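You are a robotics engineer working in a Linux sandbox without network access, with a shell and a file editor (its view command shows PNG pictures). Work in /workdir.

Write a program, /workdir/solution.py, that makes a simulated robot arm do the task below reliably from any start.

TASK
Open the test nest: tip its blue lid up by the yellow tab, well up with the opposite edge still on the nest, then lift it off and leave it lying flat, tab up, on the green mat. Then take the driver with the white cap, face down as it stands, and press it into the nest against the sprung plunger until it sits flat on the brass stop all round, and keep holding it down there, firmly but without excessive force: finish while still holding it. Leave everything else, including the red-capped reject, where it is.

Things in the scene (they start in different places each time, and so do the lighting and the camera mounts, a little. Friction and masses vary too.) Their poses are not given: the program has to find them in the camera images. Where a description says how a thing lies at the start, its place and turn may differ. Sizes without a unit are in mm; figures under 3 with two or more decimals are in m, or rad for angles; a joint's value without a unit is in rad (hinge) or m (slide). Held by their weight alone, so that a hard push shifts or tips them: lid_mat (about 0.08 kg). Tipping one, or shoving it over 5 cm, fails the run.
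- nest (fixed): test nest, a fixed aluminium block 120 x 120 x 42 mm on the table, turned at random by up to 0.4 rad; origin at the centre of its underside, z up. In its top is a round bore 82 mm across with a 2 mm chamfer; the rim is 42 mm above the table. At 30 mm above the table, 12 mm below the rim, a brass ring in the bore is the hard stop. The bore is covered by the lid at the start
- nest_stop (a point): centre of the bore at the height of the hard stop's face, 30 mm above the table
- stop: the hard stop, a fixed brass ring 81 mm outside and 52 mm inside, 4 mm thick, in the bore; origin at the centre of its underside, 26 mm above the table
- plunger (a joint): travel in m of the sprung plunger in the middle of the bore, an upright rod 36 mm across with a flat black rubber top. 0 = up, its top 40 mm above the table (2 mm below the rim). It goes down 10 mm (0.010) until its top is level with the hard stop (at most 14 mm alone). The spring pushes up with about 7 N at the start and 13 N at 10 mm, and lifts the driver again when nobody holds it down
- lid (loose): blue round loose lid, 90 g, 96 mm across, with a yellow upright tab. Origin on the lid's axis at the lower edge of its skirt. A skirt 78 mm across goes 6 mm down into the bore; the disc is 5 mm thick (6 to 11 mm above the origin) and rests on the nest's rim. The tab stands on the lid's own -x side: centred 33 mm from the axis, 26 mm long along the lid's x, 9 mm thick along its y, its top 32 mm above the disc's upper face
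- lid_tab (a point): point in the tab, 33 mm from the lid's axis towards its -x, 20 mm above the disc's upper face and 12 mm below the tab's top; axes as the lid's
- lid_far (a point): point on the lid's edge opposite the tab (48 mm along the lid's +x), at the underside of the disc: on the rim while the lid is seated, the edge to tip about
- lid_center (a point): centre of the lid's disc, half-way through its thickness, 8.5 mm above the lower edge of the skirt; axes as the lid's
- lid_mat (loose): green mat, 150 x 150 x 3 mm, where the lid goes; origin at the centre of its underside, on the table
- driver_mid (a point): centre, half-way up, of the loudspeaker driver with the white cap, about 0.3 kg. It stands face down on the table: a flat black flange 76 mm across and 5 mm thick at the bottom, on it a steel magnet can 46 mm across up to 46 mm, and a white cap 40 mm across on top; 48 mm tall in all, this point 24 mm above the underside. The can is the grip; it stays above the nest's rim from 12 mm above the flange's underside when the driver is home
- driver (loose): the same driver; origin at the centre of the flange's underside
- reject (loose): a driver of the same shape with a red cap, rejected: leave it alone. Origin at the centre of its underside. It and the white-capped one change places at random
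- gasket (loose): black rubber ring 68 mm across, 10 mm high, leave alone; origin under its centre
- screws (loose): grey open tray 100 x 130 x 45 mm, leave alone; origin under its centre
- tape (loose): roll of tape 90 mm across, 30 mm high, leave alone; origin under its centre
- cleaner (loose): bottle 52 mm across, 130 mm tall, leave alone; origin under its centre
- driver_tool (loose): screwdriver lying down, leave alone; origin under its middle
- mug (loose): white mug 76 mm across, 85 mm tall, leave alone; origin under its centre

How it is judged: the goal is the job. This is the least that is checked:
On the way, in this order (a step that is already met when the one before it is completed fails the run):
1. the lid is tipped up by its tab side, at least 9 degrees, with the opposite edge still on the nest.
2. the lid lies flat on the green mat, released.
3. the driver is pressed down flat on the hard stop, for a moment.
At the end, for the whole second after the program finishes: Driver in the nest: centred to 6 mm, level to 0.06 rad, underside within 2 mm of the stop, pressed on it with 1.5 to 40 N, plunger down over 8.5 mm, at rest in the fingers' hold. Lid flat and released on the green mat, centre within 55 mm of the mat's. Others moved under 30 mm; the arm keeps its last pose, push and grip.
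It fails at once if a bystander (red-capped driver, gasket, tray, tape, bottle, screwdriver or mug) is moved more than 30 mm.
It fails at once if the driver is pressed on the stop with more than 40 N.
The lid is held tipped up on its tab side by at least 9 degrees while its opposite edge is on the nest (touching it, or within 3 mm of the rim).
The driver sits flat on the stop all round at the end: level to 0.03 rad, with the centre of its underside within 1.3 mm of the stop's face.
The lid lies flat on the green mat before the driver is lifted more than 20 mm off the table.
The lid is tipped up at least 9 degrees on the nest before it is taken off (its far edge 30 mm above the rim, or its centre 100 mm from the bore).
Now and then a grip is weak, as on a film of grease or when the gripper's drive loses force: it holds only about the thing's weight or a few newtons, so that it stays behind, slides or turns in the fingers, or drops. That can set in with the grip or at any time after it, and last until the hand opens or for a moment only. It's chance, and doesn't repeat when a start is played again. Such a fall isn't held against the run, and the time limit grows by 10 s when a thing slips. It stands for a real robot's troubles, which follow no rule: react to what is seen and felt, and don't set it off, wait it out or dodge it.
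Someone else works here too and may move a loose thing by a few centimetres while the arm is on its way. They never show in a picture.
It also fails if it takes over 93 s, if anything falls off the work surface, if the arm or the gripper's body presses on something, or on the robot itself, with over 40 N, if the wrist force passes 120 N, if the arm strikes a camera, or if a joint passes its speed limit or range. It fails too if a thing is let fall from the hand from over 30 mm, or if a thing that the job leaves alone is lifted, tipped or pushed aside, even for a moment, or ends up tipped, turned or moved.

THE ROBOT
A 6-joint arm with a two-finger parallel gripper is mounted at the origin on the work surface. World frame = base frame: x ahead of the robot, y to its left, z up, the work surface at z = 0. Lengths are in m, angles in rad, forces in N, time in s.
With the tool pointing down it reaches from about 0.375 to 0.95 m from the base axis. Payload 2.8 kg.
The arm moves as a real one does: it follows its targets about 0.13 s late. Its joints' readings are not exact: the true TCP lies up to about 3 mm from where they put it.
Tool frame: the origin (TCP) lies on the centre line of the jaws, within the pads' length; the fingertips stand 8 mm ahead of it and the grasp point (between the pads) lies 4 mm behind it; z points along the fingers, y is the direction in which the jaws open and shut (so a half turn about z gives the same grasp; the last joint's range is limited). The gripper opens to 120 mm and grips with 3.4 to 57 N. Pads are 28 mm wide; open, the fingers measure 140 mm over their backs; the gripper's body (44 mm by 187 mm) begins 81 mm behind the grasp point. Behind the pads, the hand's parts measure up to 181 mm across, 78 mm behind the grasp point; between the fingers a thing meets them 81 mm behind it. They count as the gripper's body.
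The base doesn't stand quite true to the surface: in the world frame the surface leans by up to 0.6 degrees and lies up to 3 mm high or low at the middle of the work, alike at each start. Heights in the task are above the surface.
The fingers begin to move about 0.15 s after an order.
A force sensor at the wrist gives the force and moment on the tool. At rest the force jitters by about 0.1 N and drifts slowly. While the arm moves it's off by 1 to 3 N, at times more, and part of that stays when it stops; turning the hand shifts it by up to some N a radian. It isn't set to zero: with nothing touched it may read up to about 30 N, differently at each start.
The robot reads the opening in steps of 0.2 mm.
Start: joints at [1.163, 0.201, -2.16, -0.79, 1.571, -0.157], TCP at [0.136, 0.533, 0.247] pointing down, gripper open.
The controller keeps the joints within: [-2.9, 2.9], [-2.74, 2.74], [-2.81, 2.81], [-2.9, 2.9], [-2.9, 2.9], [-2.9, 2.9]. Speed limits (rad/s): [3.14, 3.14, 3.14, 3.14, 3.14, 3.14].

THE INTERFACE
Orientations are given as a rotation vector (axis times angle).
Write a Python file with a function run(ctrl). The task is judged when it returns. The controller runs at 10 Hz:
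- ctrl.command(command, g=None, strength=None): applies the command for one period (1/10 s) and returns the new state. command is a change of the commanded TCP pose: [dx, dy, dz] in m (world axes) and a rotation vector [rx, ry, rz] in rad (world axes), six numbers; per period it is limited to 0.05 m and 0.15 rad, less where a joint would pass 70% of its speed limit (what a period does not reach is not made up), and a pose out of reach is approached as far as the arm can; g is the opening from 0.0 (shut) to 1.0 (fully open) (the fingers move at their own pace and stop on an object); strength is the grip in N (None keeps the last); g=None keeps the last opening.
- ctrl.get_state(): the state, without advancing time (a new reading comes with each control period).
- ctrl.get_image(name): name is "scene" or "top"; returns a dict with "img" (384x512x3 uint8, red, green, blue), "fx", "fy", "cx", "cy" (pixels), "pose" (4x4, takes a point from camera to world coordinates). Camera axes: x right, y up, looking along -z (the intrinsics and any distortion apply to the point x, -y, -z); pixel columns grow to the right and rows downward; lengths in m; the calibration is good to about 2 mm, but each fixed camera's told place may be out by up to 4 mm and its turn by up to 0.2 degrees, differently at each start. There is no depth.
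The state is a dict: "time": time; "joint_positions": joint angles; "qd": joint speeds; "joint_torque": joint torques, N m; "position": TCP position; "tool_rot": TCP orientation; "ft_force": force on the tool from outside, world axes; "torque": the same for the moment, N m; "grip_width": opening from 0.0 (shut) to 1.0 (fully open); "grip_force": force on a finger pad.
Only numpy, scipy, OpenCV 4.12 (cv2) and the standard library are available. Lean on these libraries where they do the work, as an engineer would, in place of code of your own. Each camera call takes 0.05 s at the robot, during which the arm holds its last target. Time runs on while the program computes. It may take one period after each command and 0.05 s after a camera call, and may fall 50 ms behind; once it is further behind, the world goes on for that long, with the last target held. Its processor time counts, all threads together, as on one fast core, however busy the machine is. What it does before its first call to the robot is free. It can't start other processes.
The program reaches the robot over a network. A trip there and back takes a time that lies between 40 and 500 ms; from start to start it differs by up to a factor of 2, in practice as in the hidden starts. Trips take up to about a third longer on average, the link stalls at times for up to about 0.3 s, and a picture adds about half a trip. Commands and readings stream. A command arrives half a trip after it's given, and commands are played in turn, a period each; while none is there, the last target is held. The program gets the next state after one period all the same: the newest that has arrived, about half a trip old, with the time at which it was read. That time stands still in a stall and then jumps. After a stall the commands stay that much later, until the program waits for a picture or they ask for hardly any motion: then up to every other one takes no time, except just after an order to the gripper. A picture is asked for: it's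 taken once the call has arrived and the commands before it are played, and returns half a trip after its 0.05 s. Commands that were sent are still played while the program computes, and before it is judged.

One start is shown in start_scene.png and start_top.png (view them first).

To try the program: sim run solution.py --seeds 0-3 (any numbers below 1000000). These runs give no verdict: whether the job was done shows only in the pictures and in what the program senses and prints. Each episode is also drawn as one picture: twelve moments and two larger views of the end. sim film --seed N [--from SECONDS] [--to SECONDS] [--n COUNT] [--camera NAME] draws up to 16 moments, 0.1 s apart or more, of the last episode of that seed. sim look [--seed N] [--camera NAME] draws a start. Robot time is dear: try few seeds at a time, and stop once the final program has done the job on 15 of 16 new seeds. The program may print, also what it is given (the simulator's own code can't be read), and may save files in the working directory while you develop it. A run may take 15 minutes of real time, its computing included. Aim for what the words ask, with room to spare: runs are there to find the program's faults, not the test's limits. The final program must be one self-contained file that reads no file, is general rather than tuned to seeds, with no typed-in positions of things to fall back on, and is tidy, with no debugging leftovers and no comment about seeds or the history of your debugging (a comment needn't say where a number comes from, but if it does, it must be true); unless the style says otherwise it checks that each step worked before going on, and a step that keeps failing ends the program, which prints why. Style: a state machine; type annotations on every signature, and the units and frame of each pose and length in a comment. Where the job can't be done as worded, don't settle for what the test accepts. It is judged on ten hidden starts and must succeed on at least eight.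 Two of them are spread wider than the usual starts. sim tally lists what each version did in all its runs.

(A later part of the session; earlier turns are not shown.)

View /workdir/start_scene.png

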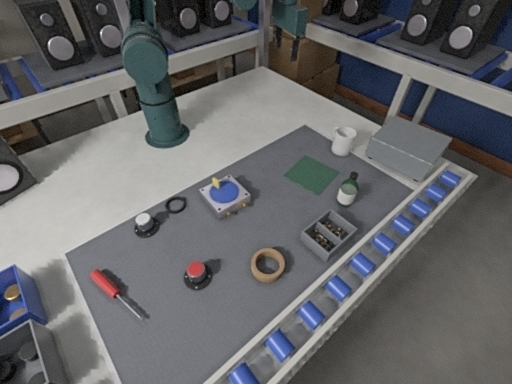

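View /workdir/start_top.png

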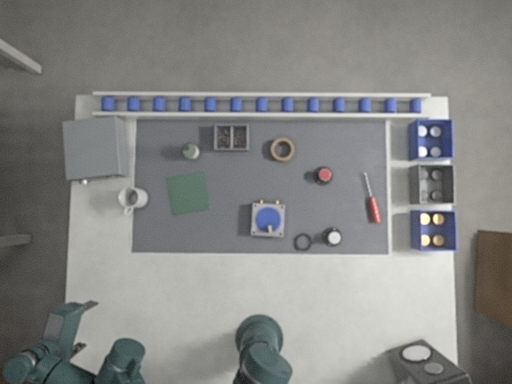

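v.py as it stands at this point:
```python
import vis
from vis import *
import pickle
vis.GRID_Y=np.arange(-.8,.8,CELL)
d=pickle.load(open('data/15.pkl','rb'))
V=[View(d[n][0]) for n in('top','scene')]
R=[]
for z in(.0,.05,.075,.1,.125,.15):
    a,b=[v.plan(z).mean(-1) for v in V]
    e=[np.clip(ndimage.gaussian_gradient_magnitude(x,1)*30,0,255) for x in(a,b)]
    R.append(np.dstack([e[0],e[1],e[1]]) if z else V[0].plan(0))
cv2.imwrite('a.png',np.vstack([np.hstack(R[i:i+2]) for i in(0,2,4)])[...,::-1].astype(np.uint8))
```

```bash
cd /workdir; cat > solution.py <<'E'
"""Open the test nest, lay its lid on the mat, and hold the white-capped driver on the stop.

Units are m, rad, N and s unless a comment says otherwise. Points, poses and forces are in the
world (robot base) frame unless a comment names another frame. A tick is one control period.
"""

from dataclasses import dataclass
from enum import Enum, auto
from typing import Any, Callable, Optional, Sequence

import cv2
import numpy as np
from scipy import ndimage
from scipy.optimize import least_squares
from scipy.sparse import coo_matrix
from scipy.sparse.csgraph import dijkstra
from scipy.spatial import cKDTree
from scipy.spatial.transform import Rotation

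Array = np.ndarray
EX, EY, EZ = np.eye(3)

# The things. Heights in m above the table; points and sizes in m in each thing's own frame.
RIM_Z = 0.042
PLUNGER_Z = 0.040
STOP_Z = 0.030
LID_SEAT_Z = 0.036
MAT_Z = 0.003
MAT_SIDE = 0.150
LID_RADIUS = 0.048
LID_FAR = np.array([LID_RADIUS, 0.0, 0.006])  # the edge to tip about
LID_GRIP = np.array([-0.033, 0.0, 0.028])  # where the TCP goes
TAB_WIDTH = 0.009
FLANGE_RADIUS = 0.038
DRIVER_GRIP = np.array([0.0, 0.0, 0.024])  # where the TCP goes
CAN_WIDTH = 0.046

# The robot. Lengths in m.
TICK = 0.1  # s
FULL_OPENING = 0.120
BODY_HALF_SIZE = np.array([0.022, 0.094])  # tool x and y
SENSOR = np.array([0.0, 0.0, -0.21])  # tool frame: the point the wrist moment is taken about
MIN_REACH = 0.39  # from the base axis

# The motions. Heights are the TCP's world z in m; openings in m; forces in N.
TRAVEL_Z = 0.175  # fingertips above the bottle
LID_CARRY_Z = 0.095
DRIVER_CARRY_Z = 0.083
HOVER = 0.055  # m above a grip pose
TAB_OPENING = 0.040
CAN_OPENING = 0.080
TIP_ANGLE = 0.40  # rad
LIGHT_GRIP = 5.0
FIRM_GRIP = 55.0
PRESS_FORCE = 26.0  # about half on the plunger and half on the stop
MAX_VISITS = 6  # to one state

# Map of the bench within the arm's reach: world x and y of each cell, m.
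CELL = 0.0025
GRID = np.stack(np.meshgrid(np.arange(0.20, 0.90, CELL), np.arange(-0.60, 0.60, CELL),
                            indexing="ij"), axis=-1)


class Abort(Exception):
    """The job cannot go on; the message says why."""


# ------------------------------------------------------------------------------------ geometry

@dataclass(frozen=True)
class Pose:
    """A frame's origin (m) and orientation in its parent frame, normally the world."""

    p: Array
    r: Rotation

    def apply(self, points: Array) -> Array:
        """Take points (m) from this frame to the parent frame."""
        return self.r.apply(points) + self.p

    def shifted(self, offset: Array) -> "Pose":
        return Pose(self.p + offset, self.r)

    def at_height(self, z: float) -> "Pose":
        return Pose(np.append(self.p[:2], z), self.r)

    def swung(self, pivot: Array, rotvec: Array) -> "Pose":
        """Turn about a pivot; pivot (m) and rotation vector (rad) in the parent frame."""
        turn = Rotation.from_rotvec(rotvec)
        return Pose(pivot + turn.apply(self.p - pivot), turn * self.r)

    @property
    def yaw(self) -> float:
        return bearing(self.r.apply(EX))

    @property
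    def tilt(self) -> float:
        return float(np.arccos(np.clip(self.r.apply(EZ)[2], -1.0, 1.0)))


FLIP = Rotation.from_euler("x", np.pi)  # between an upright thing's axes and the tool's


def bearing(vector: Array) -> float:
    return float(np.arctan2(vector[1], vector[0]))


def wrap(angle: float) -> float:
    return (angle + np.pi) % (2 * np.pi) - np.pi


def distance(a: Array, b: Array) -> Array:
    """Horizontal distance (m) between world points."""
    return np.linalg.norm(a[..., :2] - b[..., :2], axis=-1)


def upright(xy: Array, z: float, yaw: float) -> Pose:
    return Pose(np.append(xy[:2], z), Rotation.from_euler("z", yaw))


def hand_for(thing: Pose, grip: Array) -> Pose:
    """World pose of the TCP that holds a thing at grip (m, the thing's frame)."""
    return Pose(thing.apply(grip), thing.r * FLIP)


def held_by(hand: Pose, grip: Array, droop: float = 0.0) -> Pose:
    """World pose of a held thing that has turned by droop (rad) about the jaws' axis."""
    r = hand.r * FLIP * Rotation.from_euler("y", droop)
    return Pose(hand.p - r.apply(grip), r)


def cylinder(radius: float, *heights: float) -> Array:
    turns = np.linspace(0, 2 * np.pi, 40, endpoint=False)
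    return np.array([[radius * np.cos(t), radius * np.sin(t), z] for z in heights for t in turns])


def lattice(xs: Sequence[float], ys: Sequence[float], zs: Sequence[float]) -> Array:
    return np.array([[x, y, z] for x in xs for y in ys for z in zs])


# Convex parts of one colour each, in painting order; m, in the thing's own frame.
LID_MODEL = [cylinder(LID_RADIUS, 0.006, 0.011), cylinder(LID_RADIUS, 0.011),
             lattice((-0.046, -0.020), (-0.0045, 0.0045), (0.011, 0.043)),
             lattice((-0.046, -0.020), (-0.0045, 0.0045), (0.043,))]
DRIVER_MODEL = [cylinder(FLANGE_RADIUS, 0.0, 0.005), cylinder(0.023, 0.005, 0.046),
                cylinder(0.023, 0.046), cylinder(0.020, 0.046, 0.048)]
# Points at which to sample the lid's colours; m, lid frame.
TAB_POINTS = lattice((-0.041, -0.033, -0.025), (0.0,), (0.030, 0.041))
DISC_POINTS = np.vstack([cylinder(radius, 0.011) for radius in (0.020, 0.034, 0.044)])


# -------------------------------------------------------------------------------------- vision

class View:
    """One picture with its projection; shift (m, world) corrects the camera's told place."""

    def __init__(self, shot: dict, shift: Array) -> None:
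        self.shot = shot
        self.img = shot["img"].astype(np.float32)
        self.origin = shot["pose"][:3, 3] + shift
        lens = np.array([[shot["fx"], 0, shot["cx"]], [0, shot["fy"], shot["cy"]], [0, 0, 1]])
        self.matrix = lens @ np.diag([1.0, -1.0, -1.0]) @ shot["pose"][:3, :3].T

    def project(self, points: Array) -> Array:
        """Pixel (column, row) of world points."""
        rays = (points - self.origin) @ self.matrix.T
        return rays[..., :2] / rays[..., 2:]

    def sample(self, layer: Array, points: Array) -> float:
        """Mean of a per-pixel layer at world points."""
        return float(ndimage.map_coordinates(layer, self.project(points).T[::-1], order=1).mean())

    def plan(self, layer: Array, z: float) -> Array:
        """A per-pixel layer redrawn on GRID, taken to lie at world height z (m)."""
        corner = np.append(GRID[0, 0], z) - self.origin
        homography = self.matrix @ np.column_stack([CELL * EY, CELL * EX, corner])
        return cv2.warpPerspective(layer, homography, GRID.shape[1::-1],
                                   flags=cv2.INTER_LINEAR | cv2.WARP_INVERSE_MAP,
                                   borderMode=cv2.BORDER_REPLICATE)

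    def blue(self) -> Array:
        excess = self.img[..., 2] - self.img[..., :2].max(axis=-1)
        return (excess > 0.17 * (self.img[..., 2] + 20)).astype(np.float32)

    def yellowness(self) -> Array:
        return self.img[..., :2].mean(axis=-1) - 0.85 * self.img[..., 2]

    def greenness(self) -> Array:
        red, green, blue = cv2.split(cv2.GaussianBlur(self.img, (0, 0), 0.8))
        excess = (green - (red + blue) / 2) / (green + 20)
        return excess - np.median(self.plan(excess, 0.0))


class Patch:
    """The pixels round a thing in one view, to be compared with a drawing of its parts."""

    FINE = 6  # drawn samples along a pixel's side

    def __init__(self, view: View, parts: list[Array]) -> None:
        self.view = view
        pixels = view.project(np.vstack(parts))
        limit = np.array(view.img.shape[1::-1])
        self.low = np.clip(pixels.min(axis=0).astype(int) - 6, 0, limit - 8)
        high = np.clip(pixels.max(axis=0).astype(int) + 8, self.low + 8, limit)
        self.size = high - self.low
        self.keep = ndimage.binary_dilation(self.cover(parts)[..., 0] < 0.5, iterations=3)
        colours = view.img[self.low[1]:high[1], self.low[0]:high[0]][self.keep]
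        self.colours = colours - 0.6 * colours.mean(axis=1, keepdims=True)  # plays shadows down

    def cover(self, parts: list[Array]) -> Array:
        """Share of each pixel that shows the background, and each of the parts (m, world)."""
        labels = np.zeros(self.size[::-1] * self.FINE, np.uint8)
        for label, part in enumerate(parts, start=1):
            pixels = (self.view.project(part) - self.low + 0.5) * self.FINE - 0.5
            outline = cv2.convexHull(np.round(pixels * 16).astype(np.int32))
            cv2.fillConvexPoly(labels, outline, label, shift=4)
        shares = [cv2.resize((labels == label).astype(np.float32), tuple(self.size),
                             interpolation=cv2.INTER_AREA) for label in range(len(parts) + 1)]
        return cv2.GaussianBlur(np.dstack(shares), (0, 0), 0.7)

    def residual(self, parts: list[Array]) -> Array:
        """Drawing minus picture, with each part given the colour that suits it best."""
        cover = self.cover(parts)[self.keep].astype(float)
        paint = np.linalg.lstsq(cover, self.colours, rcond=1e-4)[0]
        return (cover @ paint - self.colours).ravel()


def fit_pose(views: Sequence[View], model: list[Array], pose: Pose, free: Sequence[int]) -> Pose:
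    """Refine a world pose; free picks from x, y, z and the turns about those world axes."""
    steps = np.diag([0.001, 0.001, 0.001, 0.03, 0.03, 0.03])[list(free)]  # m and rad per unit

    def moved(units: Array) -> Pose:
        change = units @ steps
        return pose.swung(pose.p, change[3:]).shifted(change[:3])

    def residual(units: Array) -> Array:
        parts = list(map(moved(units).apply, model))
        return np.concatenate([patch.residual(parts) for patch in patches])

    def jacobian(units: Array) -> Array:
        return np.column_stack([(residual(units + step) - residual(units - step)) / 2
                                for step in np.eye(len(free))])

    for _ in range(2):
        patches = [Patch(view, list(map(pose.apply, model))) for view in views]
        pose = moved(least_squares(residual, np.zeros(len(free)), jacobian, loss="soft_l1",
                                   f_scale=8.0, max_nfev=8, ftol=1e-3).x)
    return pose


def ring_mean(layer: Array, inner: float, outer: float) -> Array:
    """Mean of a GRID layer between two radii (m) round each cell."""
    n = int(outer / CELL)
    radius = np.hypot(*np.mgrid[-n:n + 1, -n:n + 1]) * CELL
    kernel = ((radius >= inner) & (radius <= outer)).astype(np.float32)
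    return cv2.filter2D(layer, -1, kernel / kernel.sum())


def peak(score: Array, near: Optional[Array] = None, radius: float = 0.08) -> tuple[float, Array]:
    """Best score on GRID and its world x, y (m), within radius (m) of near if that is given."""
    if near is not None:
        score = np.where(distance(GRID, near) < radius, score, -np.inf)
    cell = np.unravel_index(np.argmax(score), score.shape)
    return float(score[cell]), GRID[cell].copy()


def lid_score(view: View, z: float) -> Array:
    """A blue disc with no blue round it, for a lid whose origin is at world height z (m)."""
    blue = view.plan(view.blue(), z + 0.011)
    return ring_mean(blue, 0.0, 0.046) - ring_mean(blue, 0.058, 0.075)


def driver_score(view: View, z: float) -> Array:
    """A white cap over a black flange, for a driver standing at world height z (m)."""
    cap = view.plan(np.log(view.img.min(axis=-1) + 10), z + 0.048)
    flange = view.plan(np.log(view.img.max(axis=-1) + 10), z + 0.005)
    return ring_mean(cap, 0.0, 0.017) - ring_mean(flange, 0.026, 0.037)


def search(views: Sequence[View], scorer: Callable[[View, float], Array],
           heights: Sequence[float], near: Optional[Array]) -> tuple[float, Array]:
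    """Score and world origin (m) of the place on which all the views agree best."""
    found = []
    for z in heights:
        score, xy = peak(np.min([scorer(view, z) for view in views], axis=0), near)
        found.append((score, np.append(xy, z)))
    return max(found, key=lambda entry: entry[0])


def find_lid(views: Sequence[View], heights: Sequence[float],
             near: Optional[Array] = None) -> Optional[Pose]:
    """World pose of the lid, taken as level at one of the heights (m); None if not seen tab up."""
    score, origin = search(views, lid_score, heights, near)
    if score < 0.45:
        return None
    layers = [view.yellowness() for view in views]
    poses = [upright(origin, origin[2], yaw) for yaw in np.linspace(-np.pi, np.pi, 73)]
    yellow = [np.mean([view.sample(layer, pose.apply(TAB_POINTS))
                       for view, layer in zip(views, layers)]) for pose in poses]
    if max(yellow) - np.median(yellow) < 25:
        return None
    return fit_pose(views, LID_MODEL, poses[int(np.argmax(yellow))], (0, 1, 5))


def find_driver(views: Sequence[View], heights: Sequence[float],
                near: Optional[Array] = None) -> Optional[Pose]:
    """World pose of the white-capped driver, upright at one of the heights (m), or None."""
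    score, origin = search(views, driver_score, heights, near)
    if score < 0.5:
        return None
    return fit_pose(views, DRIVER_MODEL, upright(origin, origin[2], 0.0), (0, 1))


def fit_resting(views: Sequence[View], model: list[Array], pose: Pose) -> Pose:
    """Add the height and any clear tilt to a thing's world pose, from two views."""
    pose = fit_pose(views, model, pose, (0, 1, 2))
    leaning = fit_pose(views, model, pose, (0, 1, 2, 3, 4))
    if leaning.tilt > 0.12:
        pose = leaning
    return pose.at_height(max(pose.p[2], 0.0))


def find_mat(view: View, near: Optional[Array] = None) -> Optional[Array]:
    """World x, y (m) of the mat's centre, or None. The lid may hide part of it."""
    green = (view.greenness() > 0.075).astype(np.float32)
    evidence = view.plan(np.maximum(green, 0.4 * view.blue()), MAT_Z)
    x, y = np.mgrid[-43:44, -43:44] * CELL
    scores = []
    for yaw in np.linspace(0, np.pi / 2, 12, endpoint=False):
        extent = np.maximum(abs(x * np.cos(yaw) + y * np.sin(yaw)),
                            abs(y * np.cos(yaw) - x * np.sin(yaw)))
        square = (extent <= MAT_SIDE / 2).astype(np.float32)
        scores.append(cv2.filter2D(evidence, -1, square / square.sum()))
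    score, centre = peak(np.max(scores, axis=0), near)
    return centre if score > 0.45 else None


def find_bottle(top: View, scene: View) -> Array:
    """World x, y (m) of the bottle: a green shoulder between a white label and a black cap."""
    shoulders = []
    for view in (top, scene):
        green = np.clip(view.plan(view.greenness(), 0.080), 0.0, 0.1)
        shoulders.append(ring_mean(green, 0.0, 0.020) - 0.5 * ring_mean(green, 0.038, 0.055))
    light = np.log(scene.img.min(axis=-1) + 10)
    label = ring_mean(scene.plan(light, 0.020), 0.0, 0.015)
    cap = ring_mean(scene.plan(light, 0.122), 0.0, 0.010)
    contrast = np.minimum(label - cap, 3 * (label - np.median(label)) + 0.5)
    return peak(np.min(shoulders, axis=0).clip(0) * contrast.clip(0))[1]


def find_clutter(views: Sequence[View]) -> Array:
    """GRID cells that stand out from the bench in every view: things and their shadows."""
    contrasts = []
    for view in views:
        bench = cv2.medianBlur(view.img.astype(np.uint8), 71).astype(np.float32)
        smooth = cv2.GaussianBlur(view.img, (0, 0), 0.7)
        contrasts.append(np.abs(np.log((smooth + 10) / (bench + 10))).max(axis=-1))
    slices = [np.min([view.plan(contrast, z) for view, contrast in zip(views, contrasts)], axis=0)
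              for z in (0.005, 0.025, 0.045)]
    cells = ndimage.binary_closing(np.max(slices, axis=0) > 0.2, iterations=2)
    return ndimage.binary_opening(ndimage.binary_fill_holes(cells))


def find_droop(view: View, hand: Pose) -> float:
    """How far (rad) the held lid's far edge has swung down about the jaws' axis."""
    blue = view.blue()
    droops = np.arange(-0.3, 1.3, 0.04)
    shares = np.array([view.sample(blue, held_by(hand, LID_GRIP, droop).apply(DISC_POINTS))
                       for droop in droops])
    return float(droops[np.argmax(shares - 0.1 * np.abs(droops))])


# ------------------------------------------------------------------------------------ planning

def plan_route(blocked: Array, start: Array, goal: Array, radius: float) -> Array:
    """World x, y (m) along which a disc of this radius (m) best avoids blocked GRID cells."""
    stride = 4
    room = (ndimage.distance_transform_edt(~blocked) * CELL)[::stride, ::stride].ravel()
    nodes = GRID[::stride, ::stride].reshape(-1, 2)
    cramped = (MIN_REACH + radius - np.linalg.norm(nodes, axis=1)).clip(0)
    cost = 1 + ((radius + 0.025 - room).clip(0) / 0.012) ** 2 + (cramped / 0.008) ** 2
    tree = cKDTree(nodes)
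    a, b = tree.query_pairs(2.3 * stride * CELL, output_type="ndarray").T
    edges = coo_matrix((distance(nodes[a], nodes[b]) * (cost[a] + cost[b]), (a, b)),
                       shape=(len(nodes), len(nodes)))
    first, last = tree.query([start[:2], goal[:2]])[1]
    onward = dijkstra(edges, directed=False, indices=last, return_predecessors=True)[1]
    chain = [first]
    while chain[-1] != last:
        chain.append(onward[chain[-1]])
    middle = ndimage.gaussian_filter1d(nodes[chain], 1.0, axis=0, mode="nearest")[1:-1]
    return np.vstack([start[:2], middle, goal[:2]])


def bottle_cost(hand: Pose, bottle: Array) -> float:
    """Penalty for the gripper's body nearing the bottle, the one thing tall enough to meet it."""
    offset = hand.r.inv().apply(np.append(bottle, hand.p[2]) - hand.p)[:2]  # m, tool frame
    gap = np.linalg.norm((np.abs(offset) - BODY_HALF_SIZE).clip(0))
    return 200 * max(0.0, 0.060 - float(gap))


# ----------------------------------------------------------------------------------------- arm

class Arm:
    """Smooth moves and sensing on top of the controller's stream of pose changes."""

    def __init__(self, ctrl: Any) -> None:
        self.ctrl = ctrl
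        self.state = ctrl.get_state()
        self.fresh = True  # whether the last tick brought a new reading
        self.target = self.pose  # commanded TCP pose, world
        self.zero = np.zeros(6)  # wrist force (N) and moment (N m) with nothing touched

    @property
    def pose(self) -> Pose:
        return Pose(np.array(self.state["position"]), Rotation.from_rotvec(self.state["tool_rot"]))

    @property
    def opening(self) -> float:
        return self.state["grip_width"] * FULL_OPENING

    @property
    def wrench(self) -> Array:
        """Force (N) and moment (N m) on the tool since the last tare, world axes."""
        return np.append(self.state["ft_force"], self.state["torque"]) - self.zero

    def holds(self, width: float) -> bool:
        return abs(self.opening - width) < 0.003

    def step(self, target: Pose, g: Optional[float] = None,
             strength: Optional[float] = None) -> None:
        change = np.append(target.p - self.target.p, (target.r * self.target.r.inv()).as_rotvec())
        before = self.state["time"]
        self.state = self.ctrl.command(change, g=g, strength=strength)
        self.fresh = self.state["time"] > before
        self.target = target

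    def rest(self, readings: int) -> Array:
        """Hold the target for a number of new readings; return their mean wrench."""
        wrenches = []
        while len(wrenches) < readings:
            self.step(self.target)
            if self.fresh:
                wrenches.append(self.wrench)
        return np.mean(wrenches, axis=0)

    def tare(self) -> None:
        self.zero = self.zero + self.rest(4)

    def settle(self) -> None:
        """Wait until the arm has played what was sent and stands still."""
        self.rest(4)
        for _ in range(10):
            before = self.pose
            self.rest(1)
            if (np.linalg.norm(self.pose.p - before.p) < 0.0005
                    and np.abs(self.state["qd"]).max() < 0.015):
                return

    def trace(self, path: Callable[[float], Pose], seconds: float,
              stop: Optional[Callable[[], bool]] = None) -> bool:
        """Ease along path(0..1); False if stop ended the move early."""
        ticks = max(3, int(np.ceil(seconds / TICK)))
        for tick in range(1, ticks + 1):
            self.step(path((1 - np.cos(np.pi * tick / ticks)) / 2))
            if stop is not None and stop():
                return False
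        return True

    def move(self, goal: Pose, speed: float, via: Optional[Array] = None,
             stop: Optional[Callable[[], bool]] = None) -> bool:
        """Go to a pose at a mean speed (m/s), straight or through world points (m)."""
        start = self.target
        points = np.vstack([start.p, goal.p] if via is None else [start.p, via, goal.p])
        lengths = np.append(0.0, np.cumsum(np.linalg.norm(np.diff(points, axis=0), axis=1)))
        # The hand turns the way round that keeps the last joint within its range.
        yaws = [bearing(pose.p) + wrap(pose.yaw - bearing(pose.p)) for pose in (start, goal)]
        spin = (yaws[1] - yaws[0]) * EZ
        lean = ((Rotation.from_rotvec(spin) * start.r).inv() * goal.r).as_rotvec()

        def path(share: float) -> Pose:
            p = np.array([np.interp(share * lengths[-1], lengths, axis) for axis in points.T])
            return Pose(p, Rotation.from_rotvec(share * spin) * start.r
                        * Rotation.from_rotvec(share * lean))

        seconds = max(lengths[-1] / speed, abs(spin[2]) / 0.7, np.linalg.norm(lean) / 0.4)
        return self.trace(path, seconds + 0.2, stop)

    def travel(self, goal: Pose) -> None:
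        """Take the empty hand up, round the base above everything, and down to a pose."""
        if distance(self.target.p, goal.p) > 0.06:
            height = max(TRAVEL_Z, goal.p[2])
            if self.target.p[2] < TRAVEL_Z - 0.01:
                self.move(self.target.at_height(height), 0.2)
            ends = (self.target.p, goal.p)
            radius = np.linspace(*[np.hypot(*end[:2]) for end in ends], 20)
            angle = np.linspace(*[bearing(end) for end in ends], 20)
            arc = np.column_stack([radius * np.cos(angle), radius * np.sin(angle),
                                   np.linspace(self.target.p[2], height, 20)])
            self.move(goal.at_height(height), 0.35, arc[1:-1])
        self.move(goal, 0.12)
        self.settle()

    def fingers(self, opening: float, strength: float = FIRM_GRIP) -> None:
        """Order an opening (m) and a grip (N), and wait until the fingers have stopped."""
        self.step(self.target, opening / FULL_OPENING, strength)
        self.rest(5)
        for _ in range(12):
            before = self.opening
            self.rest(1)
            arrived = self.holds(opening) or (opening == 0.0 and self.state["grip_force"] > 1.0)
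            if arrived and abs(self.opening - before) < 0.0005:
                return

    def touch_down(self, force: float, lowest: float) -> bool:
        """Lower until the support pushes back with force (N); False at world z lowest (m)."""
        while self.target.p[2] > lowest:
            if self.wrench[2] > force and self.rest(2)[2] > force:
                return True
            self.step(self.target.shifted(-0.0005 * self.fresh * EZ))
        return bool(self.rest(5)[2] > force)

    def tipping_moment(self, point: Array, wrench: Array) -> Array:
        """Horizontal moment (N m, world axes) of a wrist wrench about a world point (m)."""
        moment = wrench[3:] - np.cross(point - self.pose.apply(SENSOR), wrench[:3])
        return moment * (1, 1, 0)


# ------------------------------------------------------------------------------- state machine

class State(Enum):
    SURVEY = auto()
    GRIP_LID = auto()
    TIP_LID = auto()
    CARRY_LID = auto()
    LAY_LID = auto()
    CHECK_LID = auto()
    GRIP_DRIVER = auto()
    CARRY_DRIVER = auto()
    PRESS_DRIVER = auto()
    REGRIP_DRIVER = auto()
    REFIND_DRIVER = auto()
    DONE = auto()


class Job:
    """One method per state; each checks its own result and returns the next state."""

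    lid: Pose  # world, as last seen
    driver: Pose  # world, as last seen
    bore: Array  # world x, y (m) of the nest's axis, as seen
    aim: Array  # world x, y (m) of the TCP that centres the driver in the bore, as felt
    mat: Array  # world x, y (m)
    bottle: Array  # world x, y (m)
    eye: Array  # world place (m) of the scene camera
    clutter: Array  # GRID cells taken by the things to leave alone

    def __init__(self, ctrl: Any) -> None:
        self.ctrl = ctrl
        self.arm = Arm(ctrl)
        self.shifts = {"top": np.zeros(3), "scene": np.zeros(3)}  # m, world
        self.trouble = "none"

    def execute(self) -> None:
        handlers = {
            State.SURVEY: self.survey,
            State.GRIP_LID: self.grip_lid,
            State.TIP_LID: self.tip_lid,
            State.CARRY_LID: self.carry_lid,
            State.LAY_LID: self.lay_lid,
            State.CHECK_LID: self.check_lid,
            State.GRIP_DRIVER: self.grip_driver,
            State.CARRY_DRIVER: self.carry_driver,
            State.PRESS_DRIVER: self.press_driver,
            State.REGRIP_DRIVER: self.regrip_driver,
            State.REFIND_DRIVER: self.refind_driver,
        }
        visits = dict.fromkeys(State, 0)
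        state = State.SURVEY
        while state is not State.DONE:
            visits[state] += 1
            if visits[state] > MAX_VISITS:
                raise Abort(f"{state.name} was tried {MAX_VISITS} times; last: {self.trouble}")
            self.say(state.name)
            state = handlers[state]()

    def say(self, message: str) -> None:
        print(f"{self.arm.state['time']:5.1f} s  {message}")

    def retry(self, state: State, trouble: str) -> State:
        self.trouble = trouble
        self.say(f"  {trouble}")
        return state

    def look(self, camera: str) -> View:
        return View(self.ctrl.get_image(camera), self.shifts[camera])

    def let_go(self, opening: float) -> None:
        """Open the fingers to opening (m) and draw the hand back along them."""
        self.arm.fingers(opening)
        self.arm.move(self.arm.target.shifted(-HOVER * self.arm.target.r.apply(EZ)), 0.12)

    def clear_views(self, spot: Array) -> list[View]:
        """Swing the arm away from a world point (m) and take both pictures."""
        angle = bearing(spot) + (-0.8 if bearing(spot) > 0.1 else 0.9)
        park = upright(0.52 * np.array([np.cos(angle), np.sin(angle)]), TRAVEL_Z, angle)
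        self.arm.travel(hand_for(park, np.zeros(3)))
        return [self.look(camera) for camera in self.shifts]

    def approach(self, thing: Pose, grip_pose: Callable[[Pose], Pose],
                 finder: Callable[..., Optional[Pose]], opening: float) -> Optional[Pose]:
        """Hover over a thing until it is seen there; return its world pose, None if lost."""
        self.arm.step(self.arm.target, opening / FULL_OPENING)
        for _ in range(3):
            self.arm.travel(grip_pose(thing).shifted(HOVER * thing.r.apply(EZ)))
            if thing.tilt > 0.01:  # one view cannot place a leaning thing
                return thing
            seen = finder([self.look("scene")], [thing.p[2]], thing.p)
            if seen is None:
                return None
            if distance(seen.p, thing.p) < 0.005:
                return thing
            self.say(f"  it has moved by {1000 * distance(seen.p, thing.p):.0f} mm")
            thing = seen
        return None

    def reach(self, goal: Pose) -> bool:
        """Lower the open fingers to a grip pose; back off and return False if they are blocked."""
        arm = self.arm
        arm.tare()
        hover = arm.target = arm.pose  # takes up any standing error between command and reading
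        clear = arm.move(goal, 0.06, stop=lambda: arm.wrench[2] > 8.0)
        if clear:
            arm.settle()
        if not clear or arm.wrench[2] > 8.0:
            arm.move(hover, 0.15)
            return False
        arm.tare()
        return True

    def carry(self, goal: Pose, grip: Array, radius: float, width: float) -> bool:
        """Take a held thing to a world pose round the clutter; False if it leaves the fingers."""
        arm = self.arm
        start = held_by(arm.target, grip)
        route = plan_route(self.clutter, start.p, goal.p, radius)
        lengths = np.append(0.0, np.cumsum(distance(route[1:], route[:-1])))
        turn = wrap(goal.yaw - start.yaw) * lengths / max(lengths[-1], 1e-6)
        via = np.array([upright(xy, goal.p[2], start.yaw + angle).apply(grip)
                        for xy, angle in zip(route, turn)])
        arm.move(hand_for(goal, grip), 0.16, via, lambda: not arm.holds(width))
        arm.settle()
        return arm.holds(width)

    def survey(self) -> State:
        """Find everything, and shift the cameras so that they agree on the lid and the driver."""
        views = [self.look(camera) for camera in self.shifts]
        lid, driver = find_lid(views, [LID_SEAT_Z]), find_driver(views, [0.0])
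        if lid is None or driver is None:
            return self.retry(State.SURVEY, "the lid or the white-capped driver is not seen")
        lids = [fit_pose([view], LID_MODEL, lid, (0, 1, 5)) for view in views]
        drivers = [fit_pose([view], DRIVER_MODEL, driver, (0, 1)) for view in views]
        places = np.array([[a.p, b.p] for a, b in zip(lids, drivers)])
        # The top camera counts for more, as the table's height hardly affects it.
        agreed = np.average(places, axis=0, weights=(0.6, 0.4))
        self.shifts = dict(zip(self.shifts, (agreed - places).mean(axis=1)))
        top, scene = (View(view.shot, shift) for view, shift in zip(views, self.shifts.values()))
        mat = find_mat(top)
        if mat is None:
            return self.retry(State.SURVEY, "the green mat is not seen")
        self.lid = Pose(agreed[0], Rotation.concatenate([pose.r for pose in lids]).mean())
        self.driver = Pose(agreed[1], driver.r)
        self.bore = self.aim = self.lid.p[:2]
        self.mat, self.bottle, self.eye = mat, find_bottle(top, scene), scene.origin
        self.clutter = find_clutter([top, scene])
        for centre, radius in ((self.bore, 0.095), (self.mat, 0.110), (self.driver.p, 0.055)):
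            self.clutter &= distance(GRID, centre) > radius
        self.clutter |= distance(GRID, self.bottle) < 0.040
        return State.GRIP_LID

    def grip_lid(self) -> State:
        """Close lightly on the tab, give way to any side load, then grip firmly."""
        arm = self.arm
        if abs(wrap(self.lid.yaw - bearing(self.lid.p))) > 2.6:
            raise Abort("the lid's tab points where the wrist cannot turn to")
        lid = self.approach(self.lid, lambda pose: hand_for(pose, LID_GRIP), find_lid, TAB_OPENING)
        if lid is None or not self.reach(hand_for(lid, LID_GRIP)):
            return self.retry(State.CHECK_LID, "the tab is not where it was expected")
        self.lid = lid
        arm.fingers(0.0, LIGHT_GRIP)
        across = lid.r.apply(EY)
        for strength in (LIGHT_GRIP,) * 6 + (FIRM_GRIP,) * 8:
            give = np.clip(0.00008 * arm.wrench[:3] @ across, -0.0005, 0.0005)  # m
            arm.step(arm.target.shifted(give * arm.fresh * across), strength=strength)
        if not arm.holds(TAB_WIDTH):
            self.let_go(TAB_OPENING)
            return self.retry(State.CHECK_LID, "the fingers did not close on the tab")
        if distance(lid.p, self.bore) < 0.003:
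            self.aim = self.bore + ((arm.pose.p - lid.apply(LID_GRIP)) @ across * across)[:2]
        on_nest = distance(lid.apply(LID_FAR), self.bore) < 0.065 and lid.p[2] > STOP_Z
        return State.TIP_LID if on_nest else State.CARRY_LID

    def tip_lid(self) -> State:
        """Swing the lid about its far edge, keeping that edge lightly pressed on the nest."""
        arm = self.arm
        start = arm.target
        lid = held_by(start, LID_GRIP)
        pivot, axis = lid.apply(LID_FAR), lid.r.apply(EY)
        rise = 0.0  # m, world z
        for share in (1 - np.cos(np.linspace(0, np.pi, 28))) / 2:
            rise += arm.fresh * np.clip(0.00006 * (arm.wrench[2] - 1.5), -0.0003, 0.0003)
            arm.step(start.swung(pivot, share * TIP_ANGLE * axis).shifted(rise * EZ))
        arm.settle()
        touching = arm.holds(TAB_WIDTH) and arm.touch_down(0.5, arm.target.p[2] - 0.006)
        droop = find_droop(self.look("scene"), arm.pose)
        self.say(f"  tipped by {np.degrees(TIP_ANGLE - droop):.0f} degrees")
        if not touching or not arm.holds(TAB_WIDTH):
            arm.move(start, 0.03, stop=lambda: arm.wrench[2] > 8.0)
            self.let_go(TAB_OPENING)
            return self.retry(State.CHECK_LID, "the lid did not tip up on its edge")
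        return State.CARRY_LID

    def carry_lid(self) -> State:
        """Lift the lid off, level it and bring it over the mat."""
        arm = self.arm
        yaw = arm.target.yaw
        arm.move(arm.target.at_height(max(arm.target.p[2] + 0.018, LID_CARRY_Z)), 0.05)
        arm.move(hand_for(upright(arm.target.p, LID_CARRY_Z, yaw), np.zeros(3)), 0.05)

        def cost(goal: Pose) -> float:
            hand = hand_for(goal, LID_GRIP)
            cramped = max(0.0, MIN_REACH - float(np.hypot(*hand.p[:2])))
            twisted = max(0.0, abs(wrap(goal.yaw - bearing(goal.p))) - 2.0)
            return (bottle_cost(hand, self.bottle) + 100 * cramped + 10 * twisted
                    + abs(wrap(goal.yaw - yaw)))

        goal = min((upright(self.mat, LID_CARRY_Z - LID_GRIP[2], yaw + turn)
                    for turn in np.linspace(-1.6, 1.6, 33)), key=cost)
        if not self.carry(goal, LID_GRIP, LID_RADIUS, TAB_WIDTH):
            self.let_go(TAB_OPENING)
            return self.retry(State.CHECK_LID, "the lid slipped out of the fingers")
        return State.LAY_LID

    def lay_lid(self) -> State:
        """Set the lid down on the mat, far edge first if it has swung in the fingers."""
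        arm = self.arm
        view = self.look("scene")
        mat = find_mat(view, self.mat)
        if mat is not None and distance(mat, self.mat) > 0.012:
            self.say(f"  the mat has moved by {1000 * distance(mat, self.mat):.0f} mm")
            self.mat = mat
        droop = find_droop(view, arm.pose)
        arm.tare()
        lid = upright(self.mat, MAT_Z + 0.007, arm.target.yaw)
        above = hand_for(lid, LID_GRIP)

        def over_edge(share: float) -> Pose:
            turn = (1 - share) * droop * lid.r.apply(EY)
            return Pose(above.swung(lid.apply(LID_FAR), turn).p - 0.006 * EZ, above.r)

        if droop > 0.2:
            self.say(f"  the lid hangs {np.degrees(droop):.0f} degrees down")
            arm.move(over_edge(0.0), 0.06)
            arm.fingers(0.0, LIGHT_GRIP)
            arm.trace(over_edge, 2.0, lambda: arm.wrench[2] > 8.0)
        else:
            arm.move(above.at_height(LID_CARRY_Z), 0.08)
            arm.move(above, 0.04, stop=lambda: arm.wrench[2] > 4.0)
        arm.settle()
        arm.touch_down(2.5, above.p[2] - 0.018)
        self.let_go(TAB_OPENING)
        return State.CHECK_LID

    def check_lid(self) -> State:
        """See where the lid lies, and fetch it again unless it is flat and well on the mat."""
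        views = self.clear_views(self.arm.target.p)
        lid = find_lid(views, [MAT_Z, 0.020, LID_SEAT_Z])
        if lid is None:
            raise Abort("the lid is not seen lying tab up")
        self.lid = fit_resting(views, LID_MODEL, lid)
        mat = find_mat(views[0], self.mat)
        self.mat = self.mat if mat is None else mat
        offset = distance(self.lid.p, self.mat)
        report = (f"the lid lies {1000 * offset:.0f} mm from the mat's centre, "
                  f"{1000 * self.lid.p[2]:.0f} mm high, tilted by {self.lid.tilt:.2f} rad")
        if offset > 0.032 or self.lid.tilt > 0.3:
            return self.retry(State.GRIP_LID, report)
        self.say(f"  {report}")
        return State.GRIP_DRIVER

    def driver_grip_pose(self, driver: Pose) -> Pose:
        """World TCP pose on the can that is clear here and at the nest, and leaves it in view."""
        def cost(hand: Pose) -> float:
            backs = hand.apply(lattice((0.0,), (-0.045, 0.045), (0.0,)))
            crowding = sum(np.sum(distance(taken, back) < 0.022) for back in backs)
            at_nest = Pose(np.append(self.bore, hand.p[2]), hand.r)
            hidden = abs(np.sin(hand.yaw - bearing(self.eye - driver.p)))
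            return (0.02 * crowding + hidden + 0.2 * abs(wrap(hand.yaw - bearing(driver.p)))
                    + bottle_cost(hand, self.bottle) + bottle_cost(at_nest, self.bottle))

        taken = GRID[self.clutter & (distance(GRID, driver.p) < 0.08)]
        turns = bearing(driver.p) - driver.yaw + np.linspace(-1.6, 1.6, 33)
        return min((hand_for(Pose(driver.p, driver.r * Rotation.from_euler("z", turn)),
                             DRIVER_GRIP) for turn in turns), key=cost)

    def grip_driver(self) -> State:
        """Grip the can, lift it a little and check that its weight came along."""
        arm = self.arm
        driver = self.approach(self.driver, self.driver_grip_pose, find_driver, CAN_OPENING)
        if driver is None or not self.reach(self.driver_grip_pose(driver)):
            return self.retry(State.REFIND_DRIVER, "the driver is not where it was expected")
        self.driver = driver
        arm.fingers(0.0, 2 * LIGHT_GRIP)
        arm.fingers(0.0)
        grip = arm.target
        if arm.holds(CAN_WIDTH):
            arm.move(grip.shifted(0.012 * EZ), 0.03)
            arm.settle()
            if arm.rest(3)[2] < -1.5 and arm.holds(CAN_WIDTH):
                return State.CARRY_DRIVER
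            arm.move(grip, 0.02, stop=lambda: arm.wrench[2] > 3.0)
        self.let_go(CAN_OPENING)
        return self.retry(State.GRIP_DRIVER, "the driver did not come up with the hand")

    def carry_driver(self) -> State:
        """Bring the driver over the bore."""
        arm = self.arm
        yaw = arm.target.yaw
        arm.move(hand_for(upright(arm.target.p, DRIVER_CARRY_Z, yaw), np.zeros(3)), 0.06)
        goal = upright(self.aim, DRIVER_CARRY_Z - DRIVER_GRIP[2], yaw)
        if not self.carry(goal, DRIVER_GRIP, FLANGE_RADIUS, CAN_WIDTH):
            self.let_go(CAN_OPENING)
            return self.retry(State.REFIND_DRIVER, "the driver slipped out of the fingers")
        return State.PRESS_DRIVER

    def press_step(self, line: Pose) -> None:
        """One tick towards the pressing force, holding the x, y and orientation of line.

        The arm bends under load, so place and tilt are steered by their readings.
        """
        arm = self.arm
        if not arm.fresh:
            arm.step(arm.target)
            return
        force = arm.wrench[:3]
        side = 0.15 * (line.p - arm.pose.p + 0.0003 * force)[:2]  # m
        down = np.clip(0.00004 * (PRESS_FORCE - force[2]), -0.0005, 0.0005)  # m
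        turn = 0.15 * (line.r * arm.pose.r.inv()).as_rotvec()
        arm.step(arm.target.swung(arm.target.p, turn).shifted(np.append(side, -down)))

    def press_driver(self) -> State:
        """Push the plunger down to the stop; if the flange lands on the rim, aim off from it."""
        arm = self.arm
        home = hand_for(upright(self.aim, STOP_Z, arm.target.yaw), DRIVER_GRIP)
        ready = home.shifted((RIM_Z - STOP_Z + 0.008) * EZ)
        arm.tare()
        arm.move(ready, 0.02, stop=lambda: arm.wrench[2] > 4.0)
        sprung_z = None  # TCP's world z (m) when the plunger's preload was reached
        highest = 0.0  # N
        steady = 0  # ticks
        line = home
        for _ in range(200):
            self.press_step(line)
            force, z = arm.wrench[2], arm.pose.p[2]
            highest = max(highest, force)
            if sprung_z is None and force > 5.0:
                sprung_z = z
            stroke = 0.0 if sprung_z is None else sprung_z - z
            moment = arm.tipping_moment(held_by(arm.pose, DRIVER_GRIP).p, arm.wrench)
            if not arm.holds(CAN_WIDTH):
                arm.move(ready, 0.05)
                self.let_go(CAN_OPENING)
                return self.retry(State.REFIND_DRIVER, "the driver slipped out of the fingers")
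            if z < home.p[2] - 0.007 or force < 0.7 * highest - 3.0:
                return self.retry(State.REGRIP_DRIVER, "the driver slid in the fingers")
            if force > 13.0 + 1500 * stroke and stroke < 0.006:
                away = np.cross(moment, EZ)[:2]
                self.aim = self.aim + 0.0035 * away / np.linalg.norm(away)
                arm.move(home.at_height(z + 0.006), 0.03)
                arm.settle()
                return self.retry(State.PRESS_DRIVER, "the flange landed on the rim")
            if force > PRESS_FORCE - 6.0 and arm.fresh:
                lean = (line.r * home.r.inv()).as_rotvec() + 0.002 * moment
                line = home.swung(home.p, np.clip(lean, -0.02, 0.02))
            steady = steady + 1 if abs(force - PRESS_FORCE) < 2.5 else 0
            if steady >= 25:
                self.say(f"  on the stop after {1000 * stroke:.1f} mm, pushing with {force:.1f} N")
                return State.DONE
        return self.retry(State.REGRIP_DRIVER, "the pressing force did not settle")

    def regrip_driver(self) -> State:
        """Let the plunger lift the driver, and take a new hold where it then stands."""
        arm = self.arm
        arm.move(hand_for(upright(self.aim, PLUNGER_Z, arm.target.yaw), DRIVER_GRIP), 0.02)
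        arm.settle()
        self.let_go(CAN_OPENING)
        self.driver = upright(self.bore, PLUNGER_Z, 0.0)
        return State.GRIP_DRIVER

    def refind_driver(self) -> State:
        """Look for the driver with both cameras, on the table or on the nest."""
        views = self.clear_views(self.arm.target.p)
        driver = find_driver(views, [0.0, 0.020, PLUNGER_Z])
        if driver is None:
            raise Abort("the white-capped driver is not seen standing face down")
        self.driver = fit_resting(views, DRIVER_MODEL, driver)
        return State.GRIP_DRIVER


def run(ctrl: Any) -> None:
    cv2.setNumThreads(1)
    job = Job(ctrl)
    try:
        job.execute()
        job.say("done: holding the driver on the stop")
    except Abort as reason:
        job.say(f"giving up: {reason}")
E
cat > wrap.txt <<'E'

import pickle as _pk
_run = run
class _W:
    def __init__(s,c): s.c=c; s.log=[]; s.imgs=[]; s.tag=''; s.n=0; s.seen={}; s.weak=False
    def get_state(s): return s.c.get_state()
    def get_image(s,n):
        im=s.c.get_image(n); s.imgs.append((s.tag,n,s.c.get_state(),im)); return im
    def command(s,cmd,g=None,strength=None):
        s.n+=1
        g,strength=_fault(s,g,strength)
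        st=s.c.command(cmd,g=g,strength=strength); a=s.job.arm
        s.log.append((s.tag,st,a.target.p+cmd[:3],a.zero.copy())); return st
def _fault(s,g,strength): return g,strength
def run(ctrl):
    w=_W(ctrl); say=Job.say
    def say2(j,m):
        w.job=j
        if m.isupper(): w.tag=m; w.n=0; w.seen[m]=w.seen.get(m,0)+1
        say(j,m)
    Job.say=say2
    try: _run(w)
    finally:
        name='/workdir/logs/r_%d.pkl'%int(w.imgs[0][3]['img'].sum())
        info={k:(v if not isinstance(v,Pose) else np.r_[v.p,v.yaw]) for k,v in vars(w.job).items() if k not in('ctrl','arm')}
        _pk.dump((w.log,w.imgs,info),open(name,'wb')); print('LOG',name)
E
cat > go.sh <<'E'
#!/bin/bash
cat solution.py wrap.txt $2 > dev.py
sim run dev.py --seeds $1 > o.txt
python3 - <<'P'
import re,os
for l in open('o.txt'):
    m=re.match(r'seed (\d+):',l)
    if m: s=m[1]; print()
    if 'LOG' in l: os.rename(l.split()[-1],f'logs/{s}.pkl')
    elif 'printed' in l: pass
    elif re.match(r'\s+[\d.]+ s ',l): print(re.sub(r'\s+',' ',l.strip()),end=' | ')
    else: print(re.sub(r'\(forces.*limit\)','',l),end='')
P
E
chmod +x go.sh
cat > show.py <<'E'
import pickle,sys,numpy as np
from scipy.spatial.transform import Rotation as R
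np.set_printoptions(precision=1,suppress=True,linewidth=200,floatmode='fixed')
log,imgs,info=pickle.load(open(f'logs/{sys.argv[1]}.pkl','rb'))
a,b=float(sys.argv[2]),float(sys.argv[3]); k=int(sys.argv[4]) if len(sys.argv)>4 else 1
for tag,s,t,z in log[::k]:
    if a<=s['time']<=b:
        r=R.from_rotvec(s['tool_rot']); F=s['ft_force']-z[:3]; L=.234 if 'DRIVER' in tag else .21
        M=s['torque']-z[3:]-np.cross(r.apply([0,0,L]),F)
        print(tag[:7],f"{s['time']:.1f}",s['position']*1e3,'e',(t-s['position'])*1e3,'ax',(r.apply([0,0,1e3])[:2]).astype(int),'F',F,'M',(M*1e3).astype(int),f"w{s['grip_width']*120:.1f} g{s['grip_force']:.0f}")
E
cat > v.py <<'E'
from solution import *
import pickle,time
np.set_printoptions(precision=3,suppress=True,linewidth=200)
class C:
    def __init__(s,d): s.d=d
    def get_state(s): return dict(time=0,position=np.zeros(3),tool_rot=np.zeros(3))
    def get_image(s,n): return s.d[n][0]
T=[]
for k in range(16):
    d=pickle.load(open(f'data/{k}.pkl','rb')); j=Job(C(d)); t=time.process_time(); r=j.survey()
    print(k,r,j.lid.p,round(j.lid.yaw,3),j.driver.p,j.mat,j.bottle,round(time.process_time()-t,2))
    v=j.look('top'); im=v.plan(v.img,.02); im[j.clutter,0]=200
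    px=lambda p:tuple(int(x) for x in((p[:2]-GRID[0,0])/CELL)[::-1])
    for a,b,r in((j.bore,j.mat,.048),(j.driver.p,j.bore,.038)):
        for p in plan_route(j.clutter,a,b,r): cv2.circle(im,px(p),2,(255,255,0),-1)
    h=j.driver_grip_pose(j.driver); cv2.line(im,px(h.apply(.094*EY)),px(h.apply(-.094*EY)),(0,255,255))
    cv2.circle(im,px(j.bottle),10,(0,255,0)); T.append(im[30:270,30:450])
cv2.imwrite('b.png',np.vstack([np.hstack(T[i:i+4]) for i in range(0,16,4)])[...,::-1].astype(np.uint8))
E
OMP_NUM_THREADS=1 python3 v.py
```

View /workdir/b.png

```text
0 State.GRIP_LID [ 0.635 -0.122  0.036] -0.151 [ 0.548 -0.273  0.   ] [0.42  0.187] [0.678 0.24 ] 0.48
1 State.GRIP_LID [0.574 0.136 0.036] 0.282 [ 0.509 -0.373  0.   ] [0.568 0.317] [0.678 0.202] 0.46
2 State.GRIP_LID [ 0.559 -0.024  0.036] -0.657 [ 0.663 -0.187  0.   ] [0.393 0.195] [0.708 0.202] 0.46
3 State.GRIP_LID [ 0.485 -0.108  0.036] -0.186 [ 0.392 -0.231  0.   ] [0.515 0.207] [0.675 0.24 ] 0.47
4 State.GRIP_LID [0.542 0.069 0.036] -0.604 [ 0.384 -0.334  0.   ] [0.608 0.272] [0.755 0.27 ] 0.43
5 State.GRIP_LID [0.643 0.015 0.036] -0.514 [ 0.579 -0.16   0.   ] [0.385 0.357] [0.615 0.252] 0.45
6 State.GRIP_LID [ 0.49  -0.114  0.036] -0.199 [ 0.49  -0.386  0.   ] [0.535 0.222] [0.695 0.25 ] 0.47
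7 State.GRIP_LID [0.508 0.08  0.036] 0.036 [ 0.404 -0.371  0.   ] [0.523 0.282] [0.7  0.19] 0.47
8 State.GRIP_LID [0.503 0.07  0.036] 0.153 [ 0.48  -0.408  0.   ] [0.355 0.285] [0.63  0.235] 0.5
9 State.GRIP_LID [0.49  0.05  0.036] 0.582 [ 0.623 -0.216  0.   ] [0.513 0.267] [0.663 0.25 ] 0.49
10 State.GRIP_LID [ 0.485 -0.087  0.036] 0.021 [ 0.566 -0.232  0.   ] [0.548 0.285] [0.705 0.275] 0.45
11 State.GRIP_LID [ 0.493 -0.095  0.036] -0.668 [ 0.477 -0.454  0.   ] [0.445 0.242] [0.643 0.18 ] 0.47
12 State.GRIP_LID [ 0.457 -0.003  0.036] -0.553 [ 0.668 -0.127  0.   ] [0.62  0.282] [0.555 0.115] 0.47
13 State.GRIP_LID [ 0.537 -0.003  0.036] -0.584 [ 0.588 -0.18   0.   ] [0.55  0.217] [0.67  0.272] 0.46
14 State.GRIP_LID [ 0.453 -0.069  0.036] 0.464 [ 0.519 -0.235  0.   ] [0.583 0.227] [0.72  0.302] 0.46
15 State.GRIP_LID [0.598 0.071 0.036] -0.481 [ 0.492 -0.232  0.   ] [0.563 0.412] [0.658 0.187] 0.46
```

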